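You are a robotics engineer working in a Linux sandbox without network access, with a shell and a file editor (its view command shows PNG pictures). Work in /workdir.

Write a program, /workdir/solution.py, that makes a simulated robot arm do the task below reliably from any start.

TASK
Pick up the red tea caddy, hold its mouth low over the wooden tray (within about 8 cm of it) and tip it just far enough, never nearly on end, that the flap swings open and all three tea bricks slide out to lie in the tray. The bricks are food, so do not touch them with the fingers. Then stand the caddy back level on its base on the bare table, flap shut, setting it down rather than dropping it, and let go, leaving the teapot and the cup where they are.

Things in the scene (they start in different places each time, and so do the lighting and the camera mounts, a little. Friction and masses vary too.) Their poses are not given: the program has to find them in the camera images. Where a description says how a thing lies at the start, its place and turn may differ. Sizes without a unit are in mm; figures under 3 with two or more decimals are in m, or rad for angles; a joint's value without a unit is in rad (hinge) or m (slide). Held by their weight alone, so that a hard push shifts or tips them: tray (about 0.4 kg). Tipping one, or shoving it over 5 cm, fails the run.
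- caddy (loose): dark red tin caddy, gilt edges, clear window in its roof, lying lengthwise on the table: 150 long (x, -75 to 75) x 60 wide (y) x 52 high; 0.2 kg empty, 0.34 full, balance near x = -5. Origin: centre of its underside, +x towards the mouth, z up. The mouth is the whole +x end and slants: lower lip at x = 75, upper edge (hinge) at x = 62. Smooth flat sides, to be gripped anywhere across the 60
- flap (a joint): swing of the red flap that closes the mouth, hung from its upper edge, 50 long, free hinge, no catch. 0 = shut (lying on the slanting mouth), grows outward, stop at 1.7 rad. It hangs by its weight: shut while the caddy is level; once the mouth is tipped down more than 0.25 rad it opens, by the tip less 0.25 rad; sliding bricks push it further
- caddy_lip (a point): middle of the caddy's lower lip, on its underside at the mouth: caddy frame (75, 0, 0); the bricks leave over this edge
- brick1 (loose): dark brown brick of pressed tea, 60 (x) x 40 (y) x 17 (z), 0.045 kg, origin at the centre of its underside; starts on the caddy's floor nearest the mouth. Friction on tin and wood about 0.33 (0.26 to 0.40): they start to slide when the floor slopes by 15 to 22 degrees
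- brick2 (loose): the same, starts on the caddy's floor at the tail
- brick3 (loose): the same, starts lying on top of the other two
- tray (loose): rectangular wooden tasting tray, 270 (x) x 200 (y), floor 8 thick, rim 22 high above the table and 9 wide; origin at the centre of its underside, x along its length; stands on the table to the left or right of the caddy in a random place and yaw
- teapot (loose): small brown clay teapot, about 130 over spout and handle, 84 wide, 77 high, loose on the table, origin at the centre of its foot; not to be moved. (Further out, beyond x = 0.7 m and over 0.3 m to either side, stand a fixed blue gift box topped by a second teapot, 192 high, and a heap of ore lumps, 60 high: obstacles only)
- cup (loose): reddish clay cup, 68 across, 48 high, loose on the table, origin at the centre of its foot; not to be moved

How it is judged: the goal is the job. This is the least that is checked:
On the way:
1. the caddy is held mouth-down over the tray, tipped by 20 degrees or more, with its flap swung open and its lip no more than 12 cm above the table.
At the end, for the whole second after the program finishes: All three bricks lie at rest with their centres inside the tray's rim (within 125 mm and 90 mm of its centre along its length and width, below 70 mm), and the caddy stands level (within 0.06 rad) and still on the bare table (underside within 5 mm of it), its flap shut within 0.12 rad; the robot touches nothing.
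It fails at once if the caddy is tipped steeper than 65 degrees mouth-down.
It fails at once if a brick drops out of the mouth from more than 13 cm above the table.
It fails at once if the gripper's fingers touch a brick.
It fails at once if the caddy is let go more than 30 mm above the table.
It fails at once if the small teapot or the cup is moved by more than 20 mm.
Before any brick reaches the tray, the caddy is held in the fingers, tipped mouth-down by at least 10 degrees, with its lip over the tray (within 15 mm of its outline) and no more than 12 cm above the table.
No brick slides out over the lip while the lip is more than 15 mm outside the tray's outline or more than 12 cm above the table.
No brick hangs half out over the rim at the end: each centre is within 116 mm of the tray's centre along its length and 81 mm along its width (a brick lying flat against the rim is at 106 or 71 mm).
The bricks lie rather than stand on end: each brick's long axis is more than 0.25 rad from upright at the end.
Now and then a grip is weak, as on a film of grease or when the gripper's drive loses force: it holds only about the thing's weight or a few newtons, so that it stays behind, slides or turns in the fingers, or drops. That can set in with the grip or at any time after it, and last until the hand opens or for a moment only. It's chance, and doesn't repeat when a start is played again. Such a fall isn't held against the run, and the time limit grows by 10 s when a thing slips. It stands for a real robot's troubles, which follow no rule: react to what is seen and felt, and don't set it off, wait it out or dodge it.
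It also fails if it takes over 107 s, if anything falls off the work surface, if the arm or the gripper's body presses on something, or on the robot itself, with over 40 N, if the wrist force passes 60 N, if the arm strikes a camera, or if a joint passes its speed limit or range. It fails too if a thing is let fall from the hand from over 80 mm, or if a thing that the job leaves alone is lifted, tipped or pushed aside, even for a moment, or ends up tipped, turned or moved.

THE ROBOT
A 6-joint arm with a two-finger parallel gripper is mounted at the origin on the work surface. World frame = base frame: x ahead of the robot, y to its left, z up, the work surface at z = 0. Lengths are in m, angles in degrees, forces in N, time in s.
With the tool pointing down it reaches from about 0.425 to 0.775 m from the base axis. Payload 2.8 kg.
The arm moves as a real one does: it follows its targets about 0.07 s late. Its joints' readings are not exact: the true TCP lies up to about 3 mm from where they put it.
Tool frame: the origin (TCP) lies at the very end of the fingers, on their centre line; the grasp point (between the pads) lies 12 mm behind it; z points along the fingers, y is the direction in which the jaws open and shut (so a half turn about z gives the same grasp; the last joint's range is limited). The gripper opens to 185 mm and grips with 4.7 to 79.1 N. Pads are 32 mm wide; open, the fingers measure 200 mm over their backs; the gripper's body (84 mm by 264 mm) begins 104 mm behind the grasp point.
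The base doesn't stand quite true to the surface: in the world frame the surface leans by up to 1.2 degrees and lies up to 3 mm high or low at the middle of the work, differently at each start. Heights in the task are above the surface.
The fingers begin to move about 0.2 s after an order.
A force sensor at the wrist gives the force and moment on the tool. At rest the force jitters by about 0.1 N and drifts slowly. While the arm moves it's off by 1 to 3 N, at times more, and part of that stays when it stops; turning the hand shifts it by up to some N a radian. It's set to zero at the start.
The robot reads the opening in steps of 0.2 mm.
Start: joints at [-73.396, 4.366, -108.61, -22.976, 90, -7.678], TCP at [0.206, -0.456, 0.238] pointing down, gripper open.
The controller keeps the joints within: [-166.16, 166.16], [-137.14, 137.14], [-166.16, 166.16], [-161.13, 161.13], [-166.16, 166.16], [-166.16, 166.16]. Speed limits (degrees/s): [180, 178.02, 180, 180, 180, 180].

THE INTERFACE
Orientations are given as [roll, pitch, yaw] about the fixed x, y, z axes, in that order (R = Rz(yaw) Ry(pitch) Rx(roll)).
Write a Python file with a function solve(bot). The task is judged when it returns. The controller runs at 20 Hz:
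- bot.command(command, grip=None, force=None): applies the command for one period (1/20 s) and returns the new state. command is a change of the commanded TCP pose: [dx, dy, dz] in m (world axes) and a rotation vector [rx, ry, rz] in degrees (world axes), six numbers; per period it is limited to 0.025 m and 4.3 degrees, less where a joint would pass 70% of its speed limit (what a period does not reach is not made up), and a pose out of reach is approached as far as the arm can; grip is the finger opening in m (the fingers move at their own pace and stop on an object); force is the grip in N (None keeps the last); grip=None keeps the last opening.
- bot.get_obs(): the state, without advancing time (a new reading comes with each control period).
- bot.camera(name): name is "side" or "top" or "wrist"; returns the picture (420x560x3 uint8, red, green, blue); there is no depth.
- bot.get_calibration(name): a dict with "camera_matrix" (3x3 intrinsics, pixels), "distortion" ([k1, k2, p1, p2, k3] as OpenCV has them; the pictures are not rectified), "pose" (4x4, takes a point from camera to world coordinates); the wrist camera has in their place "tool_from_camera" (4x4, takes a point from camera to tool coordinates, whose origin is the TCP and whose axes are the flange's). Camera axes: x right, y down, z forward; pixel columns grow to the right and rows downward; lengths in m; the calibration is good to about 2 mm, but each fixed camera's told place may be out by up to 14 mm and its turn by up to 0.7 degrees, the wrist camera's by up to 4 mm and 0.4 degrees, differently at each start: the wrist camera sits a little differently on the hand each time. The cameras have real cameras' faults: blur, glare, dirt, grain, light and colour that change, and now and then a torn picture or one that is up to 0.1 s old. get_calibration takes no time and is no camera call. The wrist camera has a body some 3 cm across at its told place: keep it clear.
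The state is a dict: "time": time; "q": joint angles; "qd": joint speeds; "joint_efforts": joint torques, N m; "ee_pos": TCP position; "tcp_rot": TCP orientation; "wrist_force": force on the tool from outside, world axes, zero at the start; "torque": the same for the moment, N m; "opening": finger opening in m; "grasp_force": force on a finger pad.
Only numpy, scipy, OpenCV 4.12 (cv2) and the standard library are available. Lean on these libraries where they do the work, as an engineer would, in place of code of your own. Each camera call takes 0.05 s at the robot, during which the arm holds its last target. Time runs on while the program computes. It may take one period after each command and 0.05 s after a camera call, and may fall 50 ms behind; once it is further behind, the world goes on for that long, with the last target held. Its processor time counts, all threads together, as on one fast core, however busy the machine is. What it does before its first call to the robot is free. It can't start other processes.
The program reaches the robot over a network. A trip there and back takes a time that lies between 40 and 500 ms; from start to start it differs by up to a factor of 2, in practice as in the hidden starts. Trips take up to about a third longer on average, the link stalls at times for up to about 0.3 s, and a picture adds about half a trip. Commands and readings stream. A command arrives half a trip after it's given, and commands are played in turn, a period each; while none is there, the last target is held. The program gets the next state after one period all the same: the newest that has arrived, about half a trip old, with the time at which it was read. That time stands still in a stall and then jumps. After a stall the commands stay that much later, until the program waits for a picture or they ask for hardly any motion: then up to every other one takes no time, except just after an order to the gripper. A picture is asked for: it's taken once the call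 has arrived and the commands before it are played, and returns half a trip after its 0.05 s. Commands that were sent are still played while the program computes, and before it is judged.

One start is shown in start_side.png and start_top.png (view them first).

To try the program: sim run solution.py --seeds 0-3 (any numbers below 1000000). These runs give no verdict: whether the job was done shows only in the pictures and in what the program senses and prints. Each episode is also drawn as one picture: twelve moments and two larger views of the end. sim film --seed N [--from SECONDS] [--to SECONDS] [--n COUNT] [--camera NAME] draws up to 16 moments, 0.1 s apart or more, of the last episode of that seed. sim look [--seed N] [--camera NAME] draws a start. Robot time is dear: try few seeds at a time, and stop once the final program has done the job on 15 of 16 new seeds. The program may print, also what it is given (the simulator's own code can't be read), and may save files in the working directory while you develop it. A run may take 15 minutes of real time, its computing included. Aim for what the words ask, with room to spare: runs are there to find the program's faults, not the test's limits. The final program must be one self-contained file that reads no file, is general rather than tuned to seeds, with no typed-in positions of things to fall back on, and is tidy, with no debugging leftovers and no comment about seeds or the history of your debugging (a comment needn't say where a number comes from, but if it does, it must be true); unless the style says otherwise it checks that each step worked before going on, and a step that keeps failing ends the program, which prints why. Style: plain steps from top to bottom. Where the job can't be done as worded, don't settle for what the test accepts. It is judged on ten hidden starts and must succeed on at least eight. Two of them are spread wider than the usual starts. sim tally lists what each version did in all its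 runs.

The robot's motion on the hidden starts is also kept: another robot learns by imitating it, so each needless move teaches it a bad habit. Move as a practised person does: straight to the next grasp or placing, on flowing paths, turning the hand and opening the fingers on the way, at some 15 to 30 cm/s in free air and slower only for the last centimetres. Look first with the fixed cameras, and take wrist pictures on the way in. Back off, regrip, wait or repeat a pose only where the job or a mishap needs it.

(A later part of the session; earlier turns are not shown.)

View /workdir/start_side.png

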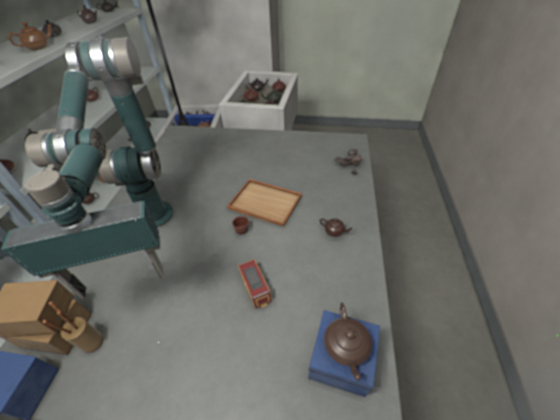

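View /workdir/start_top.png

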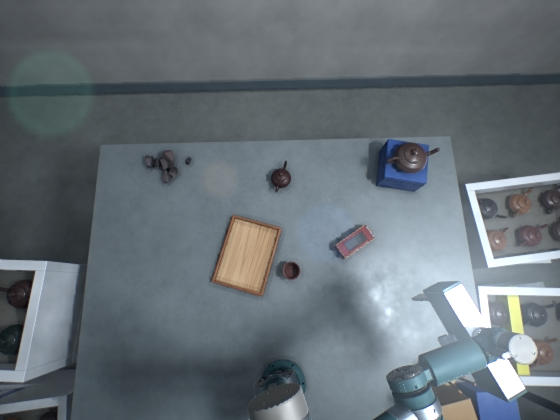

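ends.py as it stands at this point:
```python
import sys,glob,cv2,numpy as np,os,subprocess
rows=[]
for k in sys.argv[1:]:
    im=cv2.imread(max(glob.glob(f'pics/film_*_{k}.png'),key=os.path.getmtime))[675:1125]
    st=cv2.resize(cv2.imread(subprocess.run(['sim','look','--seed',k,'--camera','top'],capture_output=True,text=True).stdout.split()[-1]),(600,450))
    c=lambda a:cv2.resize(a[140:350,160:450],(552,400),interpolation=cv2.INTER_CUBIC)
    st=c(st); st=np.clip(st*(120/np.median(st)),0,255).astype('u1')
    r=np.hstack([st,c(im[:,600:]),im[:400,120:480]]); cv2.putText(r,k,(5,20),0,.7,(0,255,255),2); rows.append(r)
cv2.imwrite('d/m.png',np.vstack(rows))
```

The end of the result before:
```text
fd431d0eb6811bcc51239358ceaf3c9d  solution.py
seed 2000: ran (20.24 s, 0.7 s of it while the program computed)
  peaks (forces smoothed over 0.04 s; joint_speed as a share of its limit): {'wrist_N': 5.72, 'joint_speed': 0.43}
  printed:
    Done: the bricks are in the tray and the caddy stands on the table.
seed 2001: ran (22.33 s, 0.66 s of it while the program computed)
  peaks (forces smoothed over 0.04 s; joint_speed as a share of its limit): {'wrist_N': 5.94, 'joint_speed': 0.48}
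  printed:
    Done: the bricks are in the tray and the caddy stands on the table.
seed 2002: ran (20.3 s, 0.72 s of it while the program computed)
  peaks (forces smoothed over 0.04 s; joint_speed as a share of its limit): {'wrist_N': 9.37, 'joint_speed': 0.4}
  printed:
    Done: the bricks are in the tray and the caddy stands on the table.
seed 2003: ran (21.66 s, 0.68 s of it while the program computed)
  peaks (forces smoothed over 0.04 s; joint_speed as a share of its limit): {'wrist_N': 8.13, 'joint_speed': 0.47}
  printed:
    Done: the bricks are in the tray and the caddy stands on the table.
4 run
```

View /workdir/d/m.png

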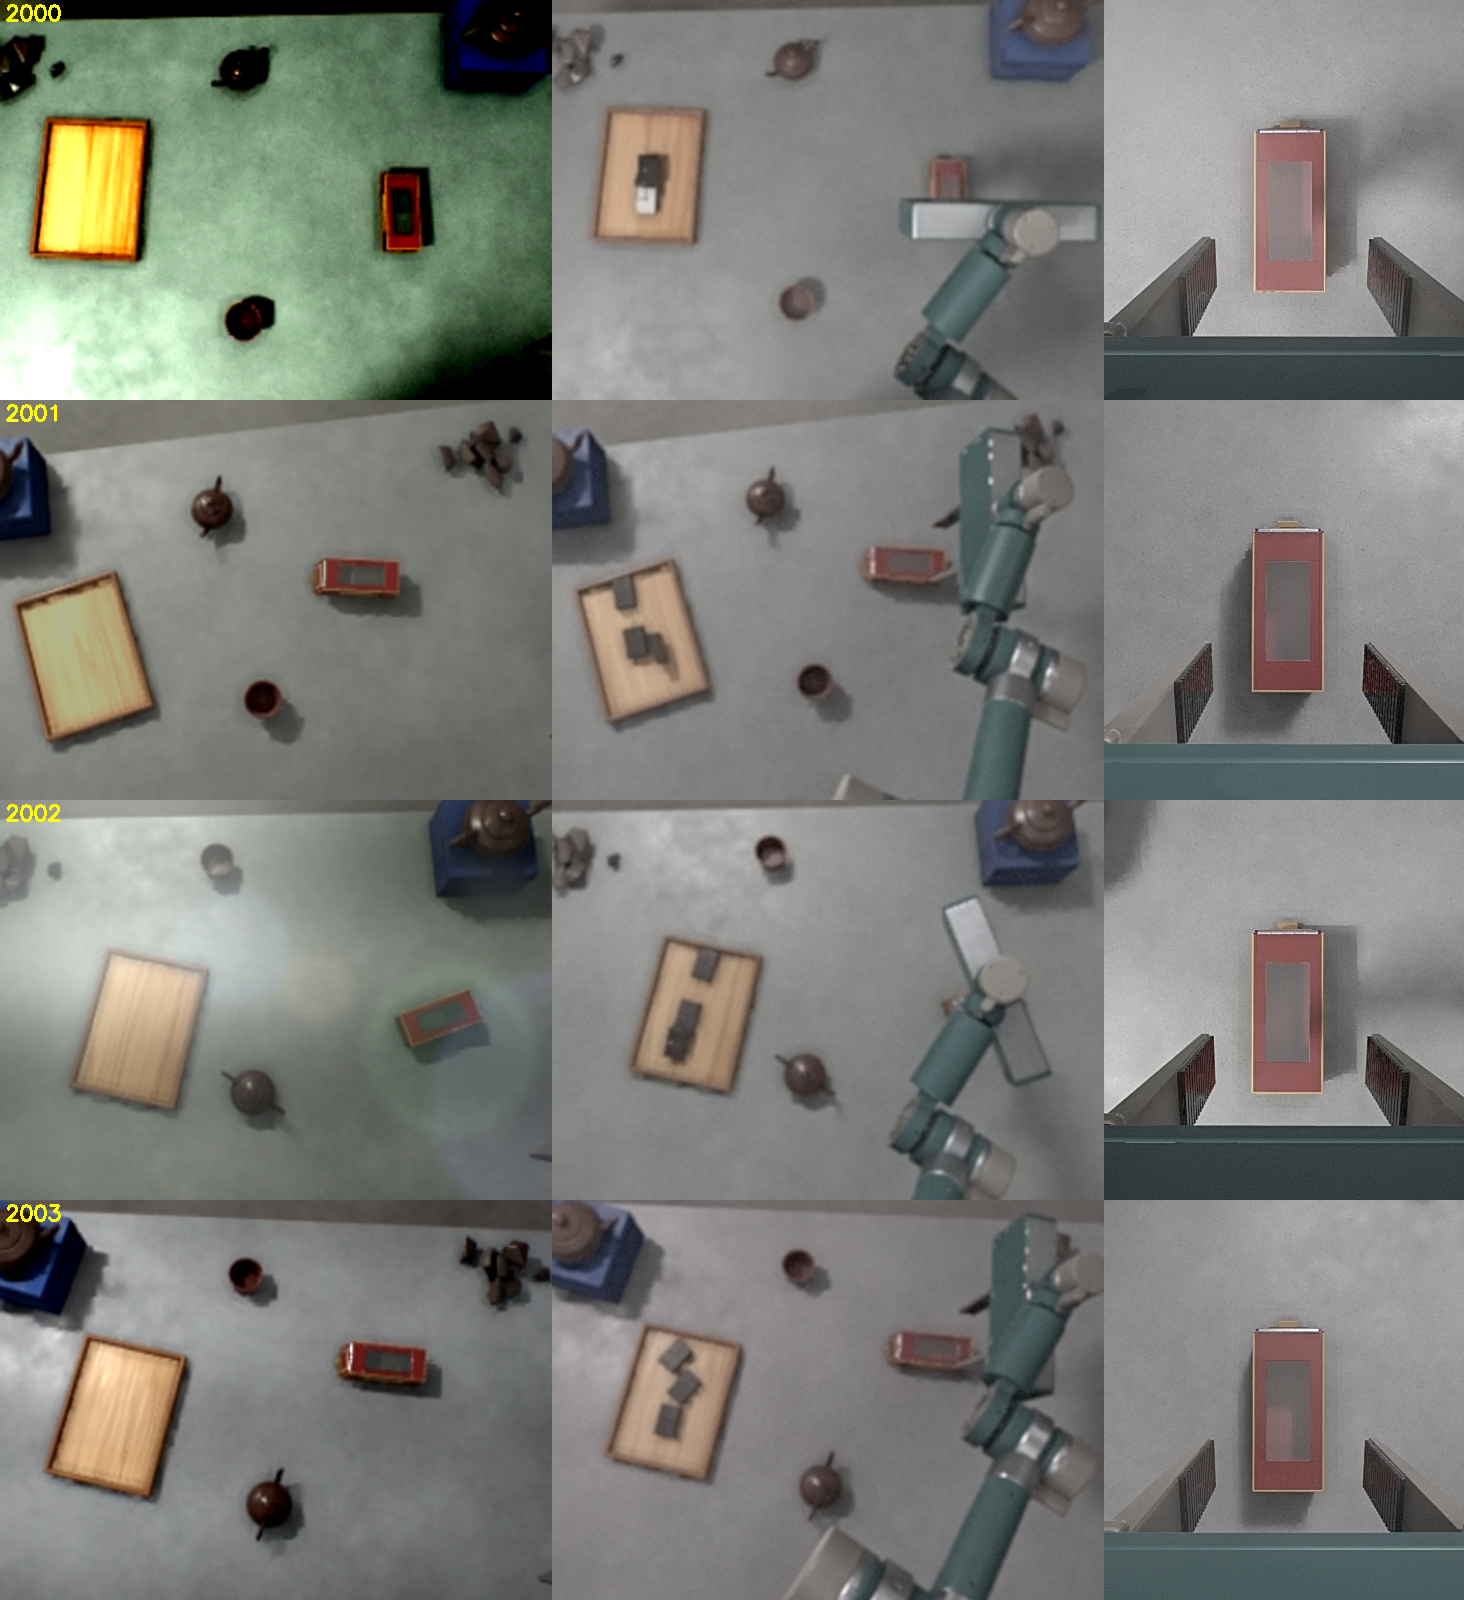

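```bash
cd /workdir; sim run solution.py --seeds 2004-2007 | grep -v drawn; python3 ends.py 2004 2005 2006 2007
```

View /workdir/d/m.png

```text
seed 2004: ran (18.67 s, 0.54 s of it while the program computed)
  peaks (forces smoothed over 0.04 s; joint_speed as a share of its limit): {'wrist_N': 7.12, 'joint_speed': 0.5}
  printed:
    Done: the bricks are in the tray and the caddy stands on the table.
seed 2005: ran (20.89 s, 0.59 s of it while the program computed)
  peaks (forces smoothed over 0.04 s; joint_speed as a share of its limit): {'wrist_N': 6.04, 'joint_speed': 0.36}
  printed:
    Done: the bricks are in the tray and the caddy stands on the table.
seed 2006: ran (22.68 s, 0.57 s of it while the program computed)
  peaks (forces smoothed over 0.04 s; joint_speed as a share of its limit): {'wrist_N': 8.5, 'joint_speed': 0.48}
  printed:
    Done: the bricks are in the tray and the caddy stands on the table.
seed 2007: ran (19.63 s, 0.57 s of it while the program computed)
  peaks (forces smoothed over 0.04 s; joint_speed as a share of its limit): {'wrist_N': 6.36, 'joint_speed': 0.42}
  printed:
    Done: the bricks are in the tray and the caddy stands on the table.
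4 run
```

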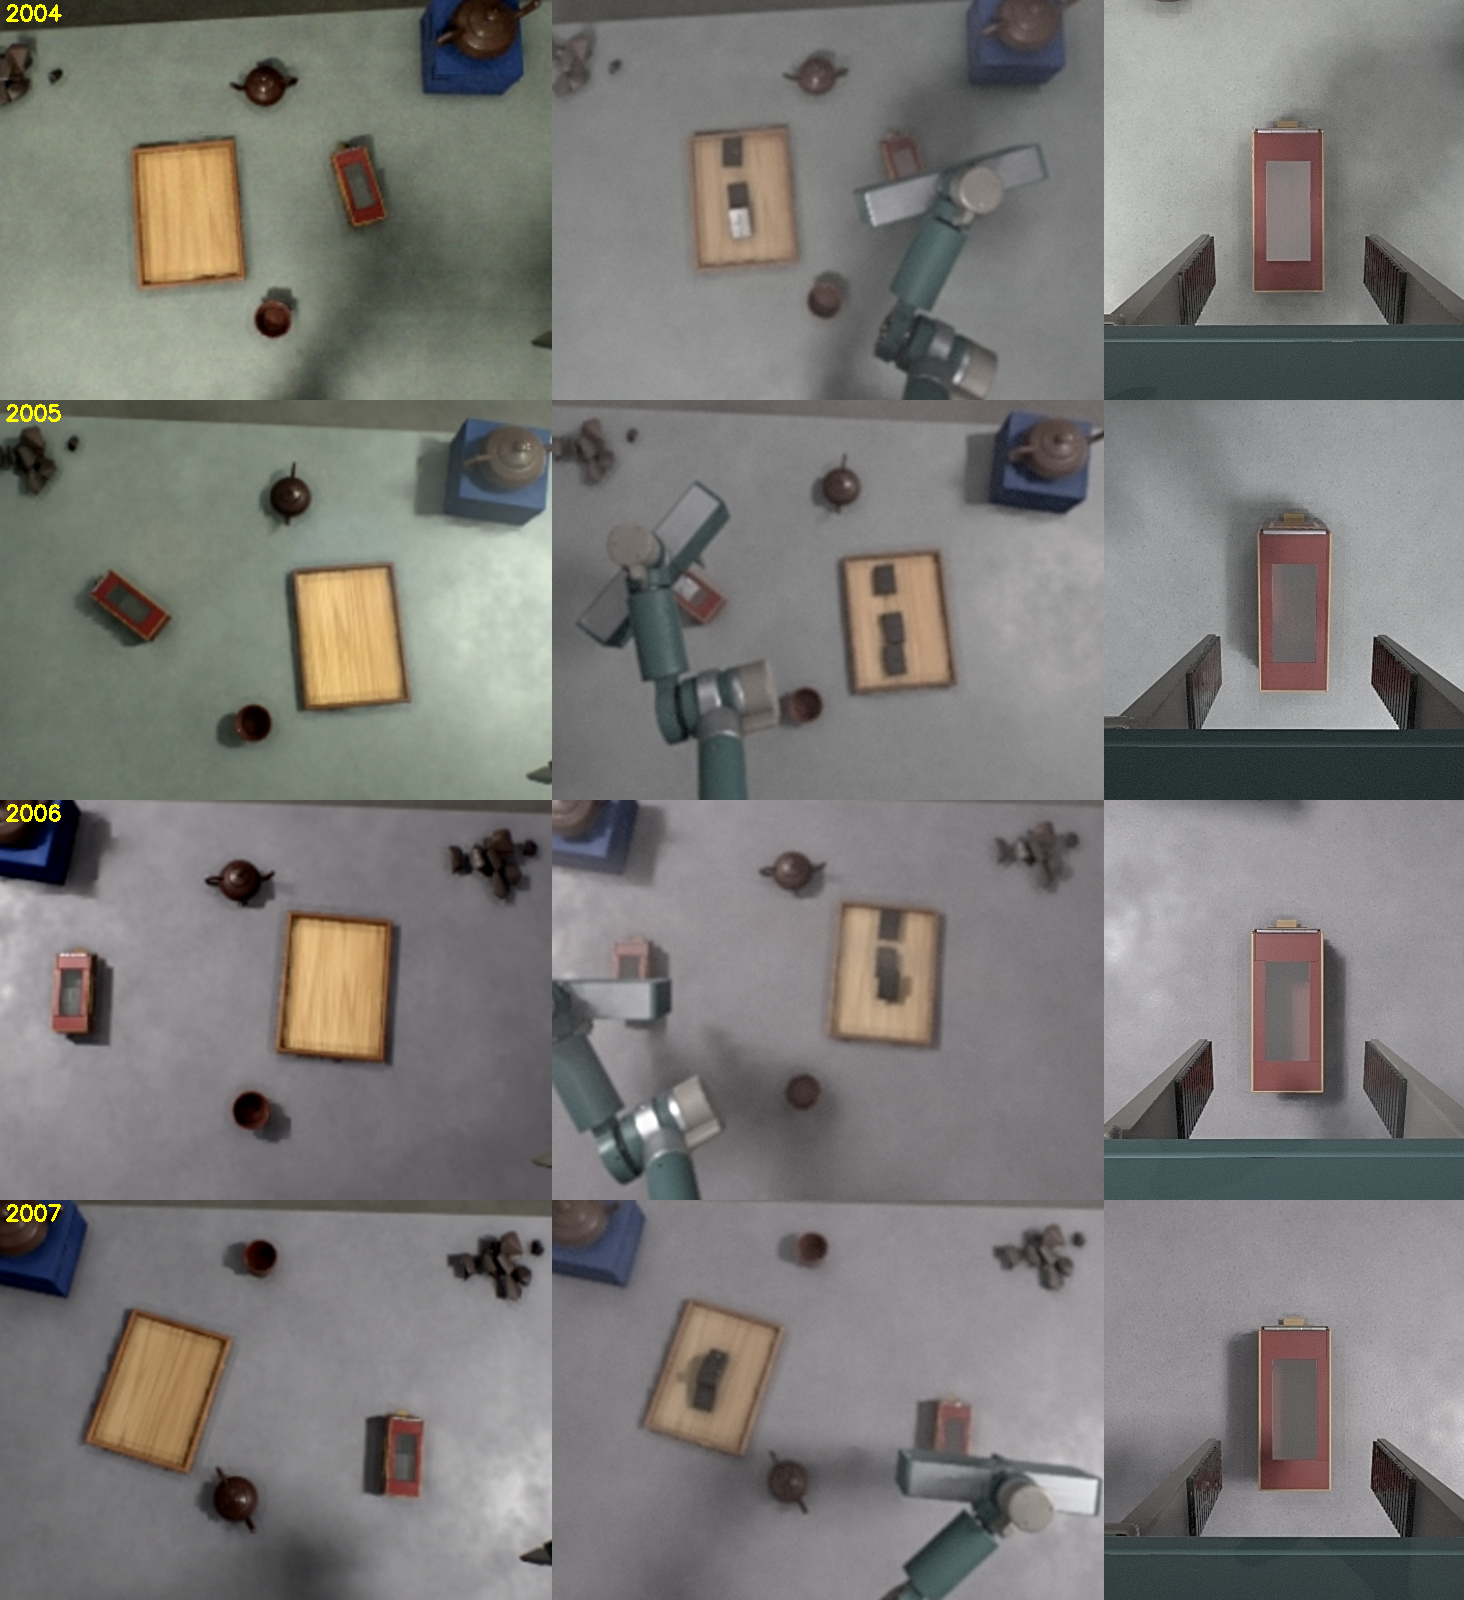

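```bash
cd /workdir; sim run solution.py --seeds 2008-2011 | grep -v drawn; python3 ends.py 2008 2009 2010 2011; cp d/m.png d/m2.png; sim run solution.py --seeds 2012-2015 | grep -v drawn; python3 ends.py 2012 2013 2014 2015
```

View /workdir/d/m2.png

View /workdir/d/m.png

```text
seed 2008: ran (18.54 s, 0.64 s of it while the program computed)
  peaks (forces smoothed over 0.04 s; joint_speed as a share of its limit): {'wrist_N': 8.2, 'joint_speed': 0.41}
  printed:
    Done: the bricks are in the tray and the caddy stands on the table.
seed 2009: ran (20.2 s, 0.65 s of it while the program computed)
  peaks (forces smoothed over 0.04 s; joint_speed as a share of its limit): {'wrist_N': 9.56, 'joint_speed': 0.48}
  printed:
    Done: the bricks are in the tray and the caddy stands on the table.
seed 2010: ran (23.09 s, 0.66 s of it while the program computed)
  peaks (forces smoothed over 0.04 s; joint_speed as a share of its limit): {'wrist_N': 5.11, 'joint_speed': 0.39}
  printed:
    Done: the bricks are in the tray and the caddy stands on the table.
seed 2011: ran (24.69 s, 0.78 s of it while the program computed)
  peaks (forces smoothed over 0.04 s; joint_speed as a share of its limit): {'wrist_N': 10.5, 'joint_speed': 0.41}
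  printed:
    At 7.6 s the caddy slipped out of the fingers.
    Done: the bricks are in the tray and the caddy stands on the table.
4 run
seed 2012: ran (20.85 s, 0.64 s of it while the program computed)
  peaks (forces smoothed over 0.04 s; joint_speed as a share of its limit): {'wrist_N': 9.98, 'joint_speed': 0.45}
  printed:
    Done: the bricks are in the tray and the caddy stands on the table.
seed 2013: ran (20.62 s, 0.66 s of it while the program computed)
  peaks (forces smoothed over 0.04 s; joint_speed as a share of its limit): {'wrist_N': 8.23, 'joint_speed': 0.36}
  printed:
    Done: the bricks are in the tray and the caddy stands on the table.
seed 2014: ran (24.17 s, 0.63 s of it while the program computed)
  peaks (forces smoothed over 0.04 s; joint_speed as a share of its limit): {'wrist_N': 8.43, 'joint_speed': 0.33}
  printed:
    Done: the bricks are in the tray and the caddy stands on the table.
seed 2015: ran (20.18 s, 0.64 s of it while the program computed)
  peaks (forces smoothed over 0.04 s; joint_speed as a share of its limit): {'wrist_N': 8.73, 'joint_speed': 0.5}
  printed:
    Done: the bricks are in the tray and the caddy stands on the table.
4 run
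```

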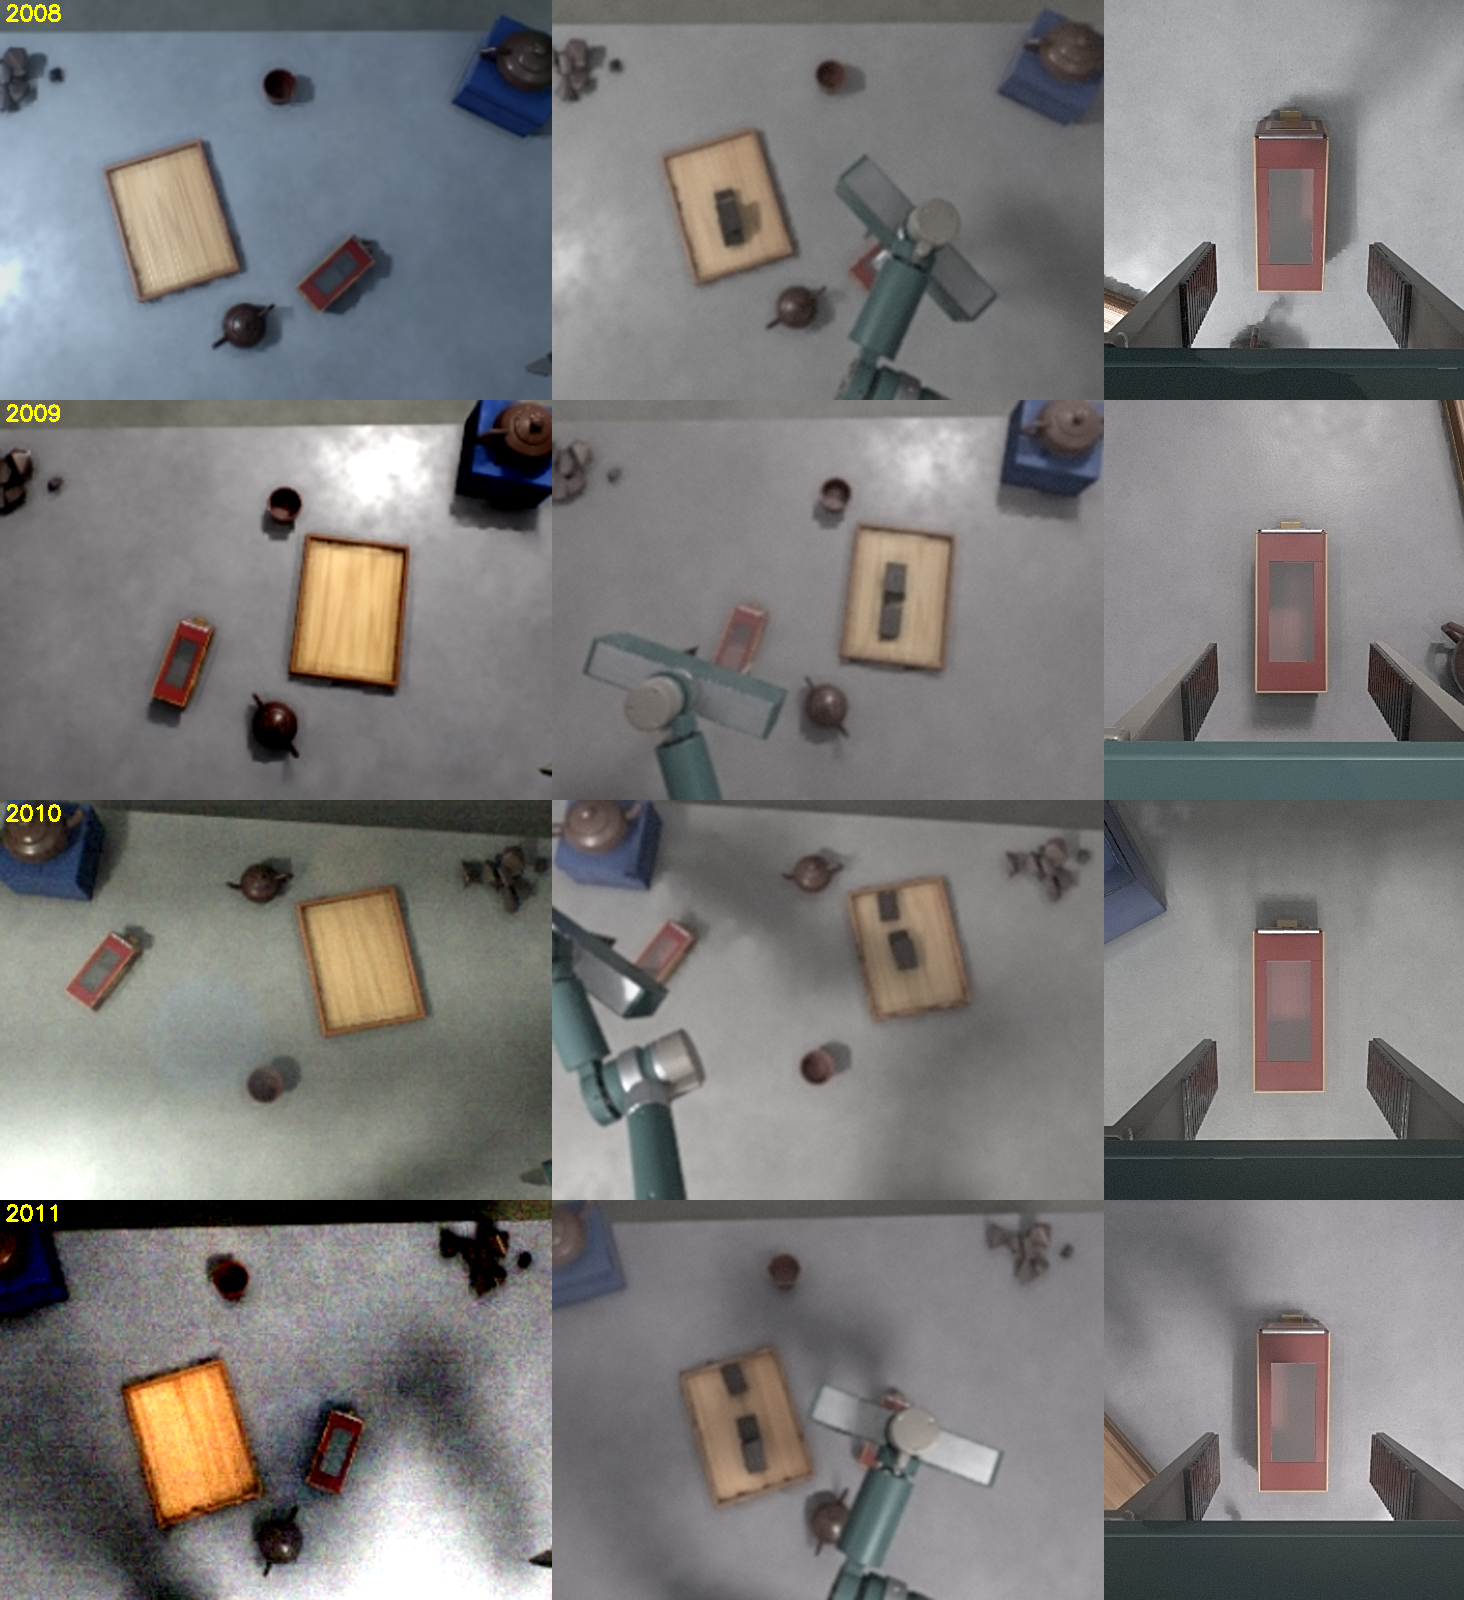

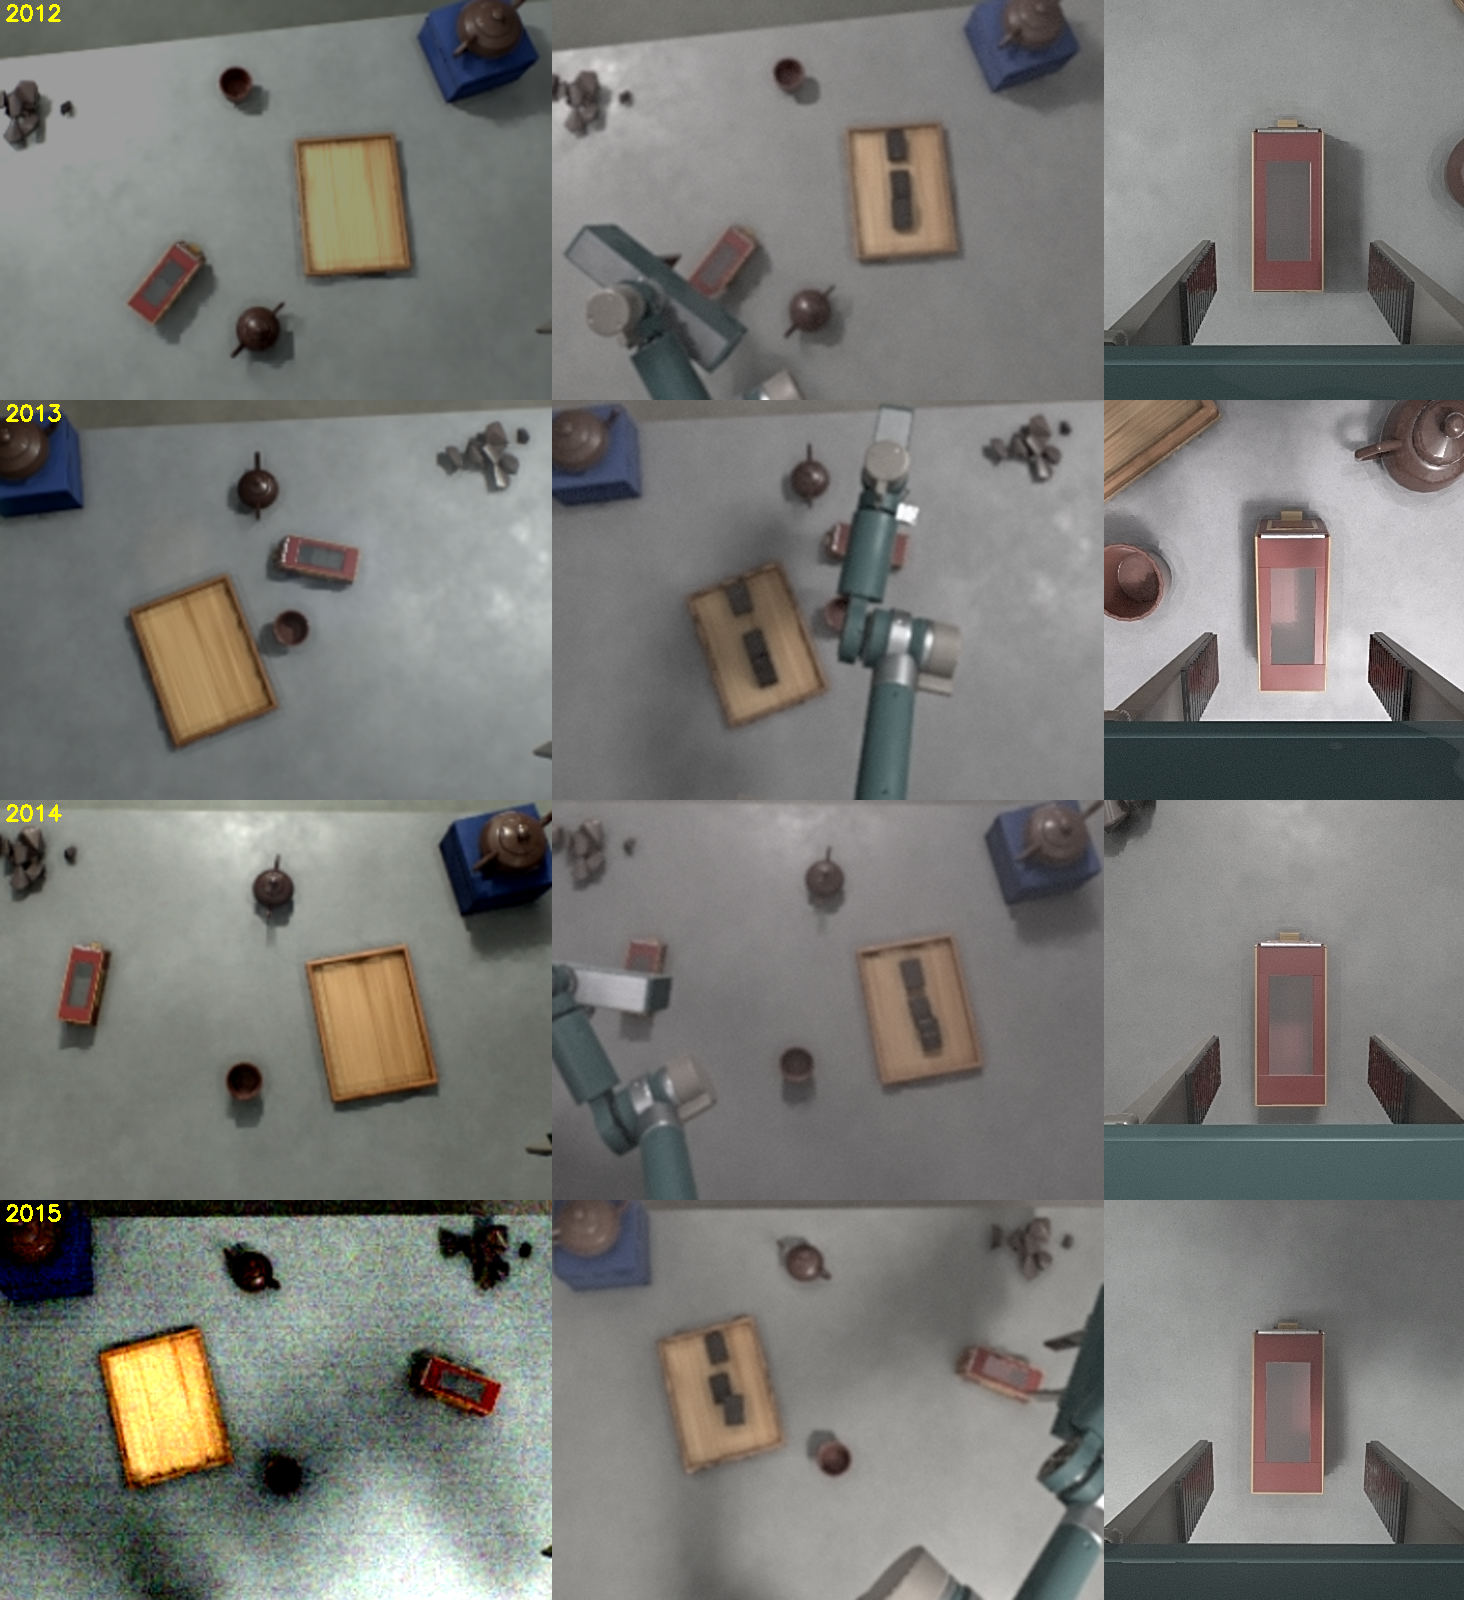

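```bash
cd /workdir; cat > piles.py <<'E'
import subprocess,cv2,numpy as np
def film(k,a,b,n,c): return cv2.imread(subprocess.run(f'sim film --seed {k} --from {a} --to {b} --n {n} --camera {c}'.split(),capture_output=True,text=True).stdout.split()[-1])
t=[]
for k in (2000,2007,2008,2009,2010,2001):
    a=film(k,16.5,18.4,16,'side'); h,w=a.shape[0]//4,a.shape[1]//4
    a=np.mean([a[r*h:r*h+h,c*w:c*w+w] for r in range(4) for c in range(4)],0).astype('f4')
    m=cv2.blur(a[...,2]-a[...,0],(25,17)); m[:,:w//3]=0; x,y=cv2.minMaxLoc(m)[3]
    t.append(cv2.resize(a[y-18:y+18,x-27:x+27],(400,267),interpolation=cv2.INTER_LANCZOS4))
cv2.imwrite('d/m.png',np.vstack([np.clip(np.vstack([np.hstack(t[:3]),np.hstack(t[3:])]),0,255).astype('u1'),cv2.resize(film(2011,6.2,7.7,16,'wrist'),(1200,900))]))
E
python3 piles.py; md5sum solution.py; sim tally | tail -8; grep -n -i -E "seed|open\(|pickle|debug" solution.py
```

View /workdir/d/m.png

```text
fd431d0eb6811bcc51239358ceaf3c9d  solution.py
version 9, dev.py: 1 runs, on seeds 17; peak wrist force 6 N, highest fall 53 mm, largest shift of a thing to be left alone 0 mm
version 10, dev.py: 1 runs, on seeds 18; peak wrist force 7 N, highest fall 5 mm, largest shift of a thing to be left alone 0 mm
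version 11, dev.py: 1 runs, on seeds 19; peak wrist force 11 N, highest fall 6 mm, largest shift of a thing to be left alone 0 mm
version 12, dev.py: 1 runs, on seeds 14; peak wrist force 6 N, highest fall 78 mm, largest shift of a thing to be left alone 0 mm
version 13, dev.py: 1 runs, on seeds 20; peak wrist force 6 N, highest fall 4 mm, largest shift of a thing to be left alone 0 mm
version 14, solution.py: 4 runs, on seeds 1000-1003; peak wrist force 19 N, highest fall 15 mm, largest shift of a thing to be left alone 0 mm
version 15, dev.py: 1 runs, on seeds 1000; peak wrist force 15 N, highest fall 15 mm, largest shift of a thing to be left alone 0 mm
version 16, solution.py as it stands: 16 runs, on seeds 2000-2015; peak wrist force 10 N, highest fall 22 mm, largest shift of a thing to be left alone 0 mm
```

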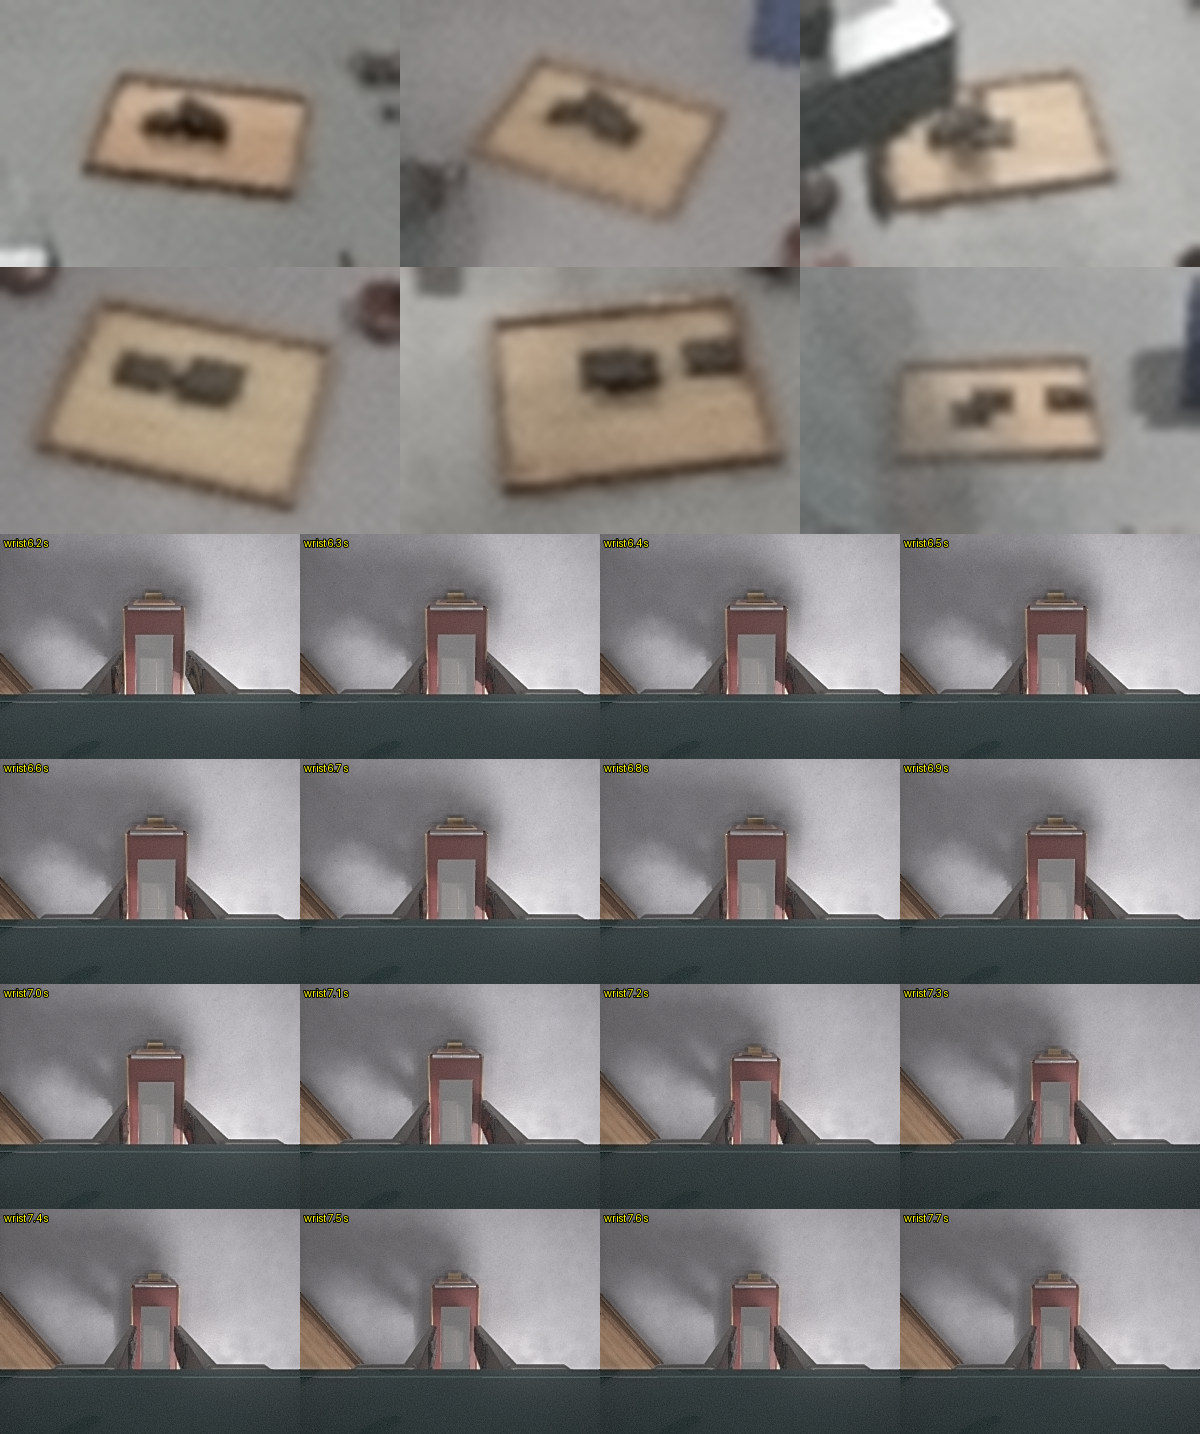

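```bash
cd /workdir; cat > p8.py <<'E'
import subprocess,cv2,numpy as np
def film(k,a,b,n,c): return cv2.imread(subprocess.run(f'sim film --seed {k} --from {a} --to {b} --n {n} --camera {c}'.split(),capture_output=True,text=True).stdout.split()[-1])
a=film(2008,14.6,16.4,16,'side'); h,w=a.shape[0]//4,a.shape[1]//4
a=np.mean([a[r*h:r*h+h,c*w:c*w+w] for r in range(4) for c in range(4)],0).astype('f4')
m=cv2.blur(a[...,2]-a[...,0],(25,17)); m[:,:w//3]=0; x,y=cv2.minMaxLoc(m)[3]
z=np.clip(cv2.resize(a[y-15:y+15,x-36:x+36],(1200,500),interpolation=cv2.INTER_LANCZOS4)*1.3,0,255).astype('u1')
cv2.imwrite('d/m.png',np.vstack([z,cv2.resize(film(2008,10.2,14.0,16,'wrist'),(1200,900))]))
E
python3 p8.py; sim tally
```

View /workdir/d/m.png

```text
versions 1-4: 16 runs
version 5, dev.py: 4 runs, on seeds 10-13; peak wrist force 12 N, highest fall 15 mm, largest shift of a thing to be left alone 0 mm
version 6, dev.py: 1 runs, on seeds 14; peak wrist force 31 N, highest fall 68 mm, largest shift of a thing to be left alone 0 mm
version 7, dev.py: 1 runs, on seeds 15; peak wrist force 5 N, highest fall 45 mm, largest shift of a thing to be left alone 0 mm
version 8, dev.py: 1 runs, on seeds 16; peak wrist force 8 N, highest fall 47 mm, largest shift of a thing to be left alone 0 mm
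version 9, dev.py: 1 runs, on seeds 17; peak wrist force 6 N, highest fall 53 mm, largest shift of a thing to be left alone 0 mm
version 10, dev.py: 1 runs, on seeds 18; peak wrist force 7 N, highest fall 5 mm, largest shift of a thing to be left alone 0 mm
version 11, dev.py: 1 runs, on seeds 19; peak wrist force 11 N, highest fall 6 mm, largest shift of a thing to be left alone 0 mm
version 12, dev.py: 1 runs, on seeds 14; peak wrist force 6 N, highest fall 78 mm, largest shift of a thing to be left alone 0 mm
version 13, dev.py: 1 runs, on seeds 20; peak wrist force 6 N, highest fall 4 mm, largest shift of a thing to be left alone 0 mm
version 14, solution.py: 4 runs, on seeds 1000-1003; peak wrist force 19 N, highest fall 15 mm, largest shift of a thing to be left alone 0 mm
version 15, dev.py: 1 runs, on seeds 1000; peak wrist force 15 N, highest fall 15 mm, largest shift of a thing to be left alone 0 mm
version 16, solution.py as it stands: 16 runs, on seeds 2000-2015; peak wrist force 10 N, highest fall 22 mm, largest shift of a thing to be left alone 0 mm
```

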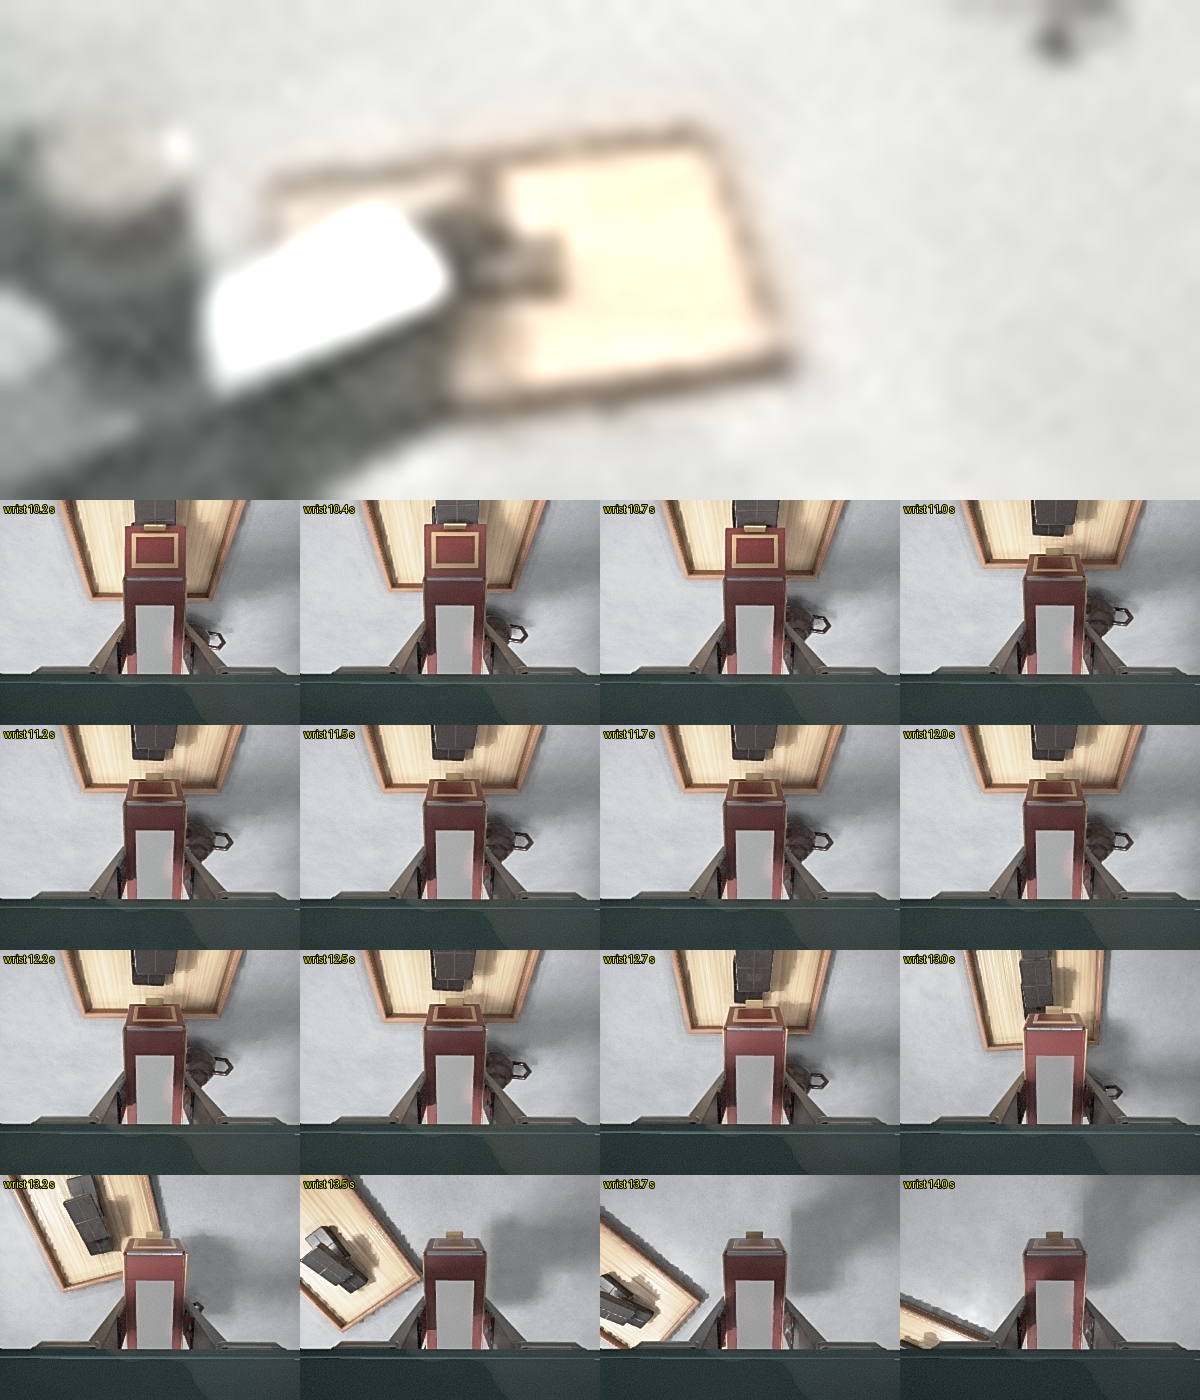

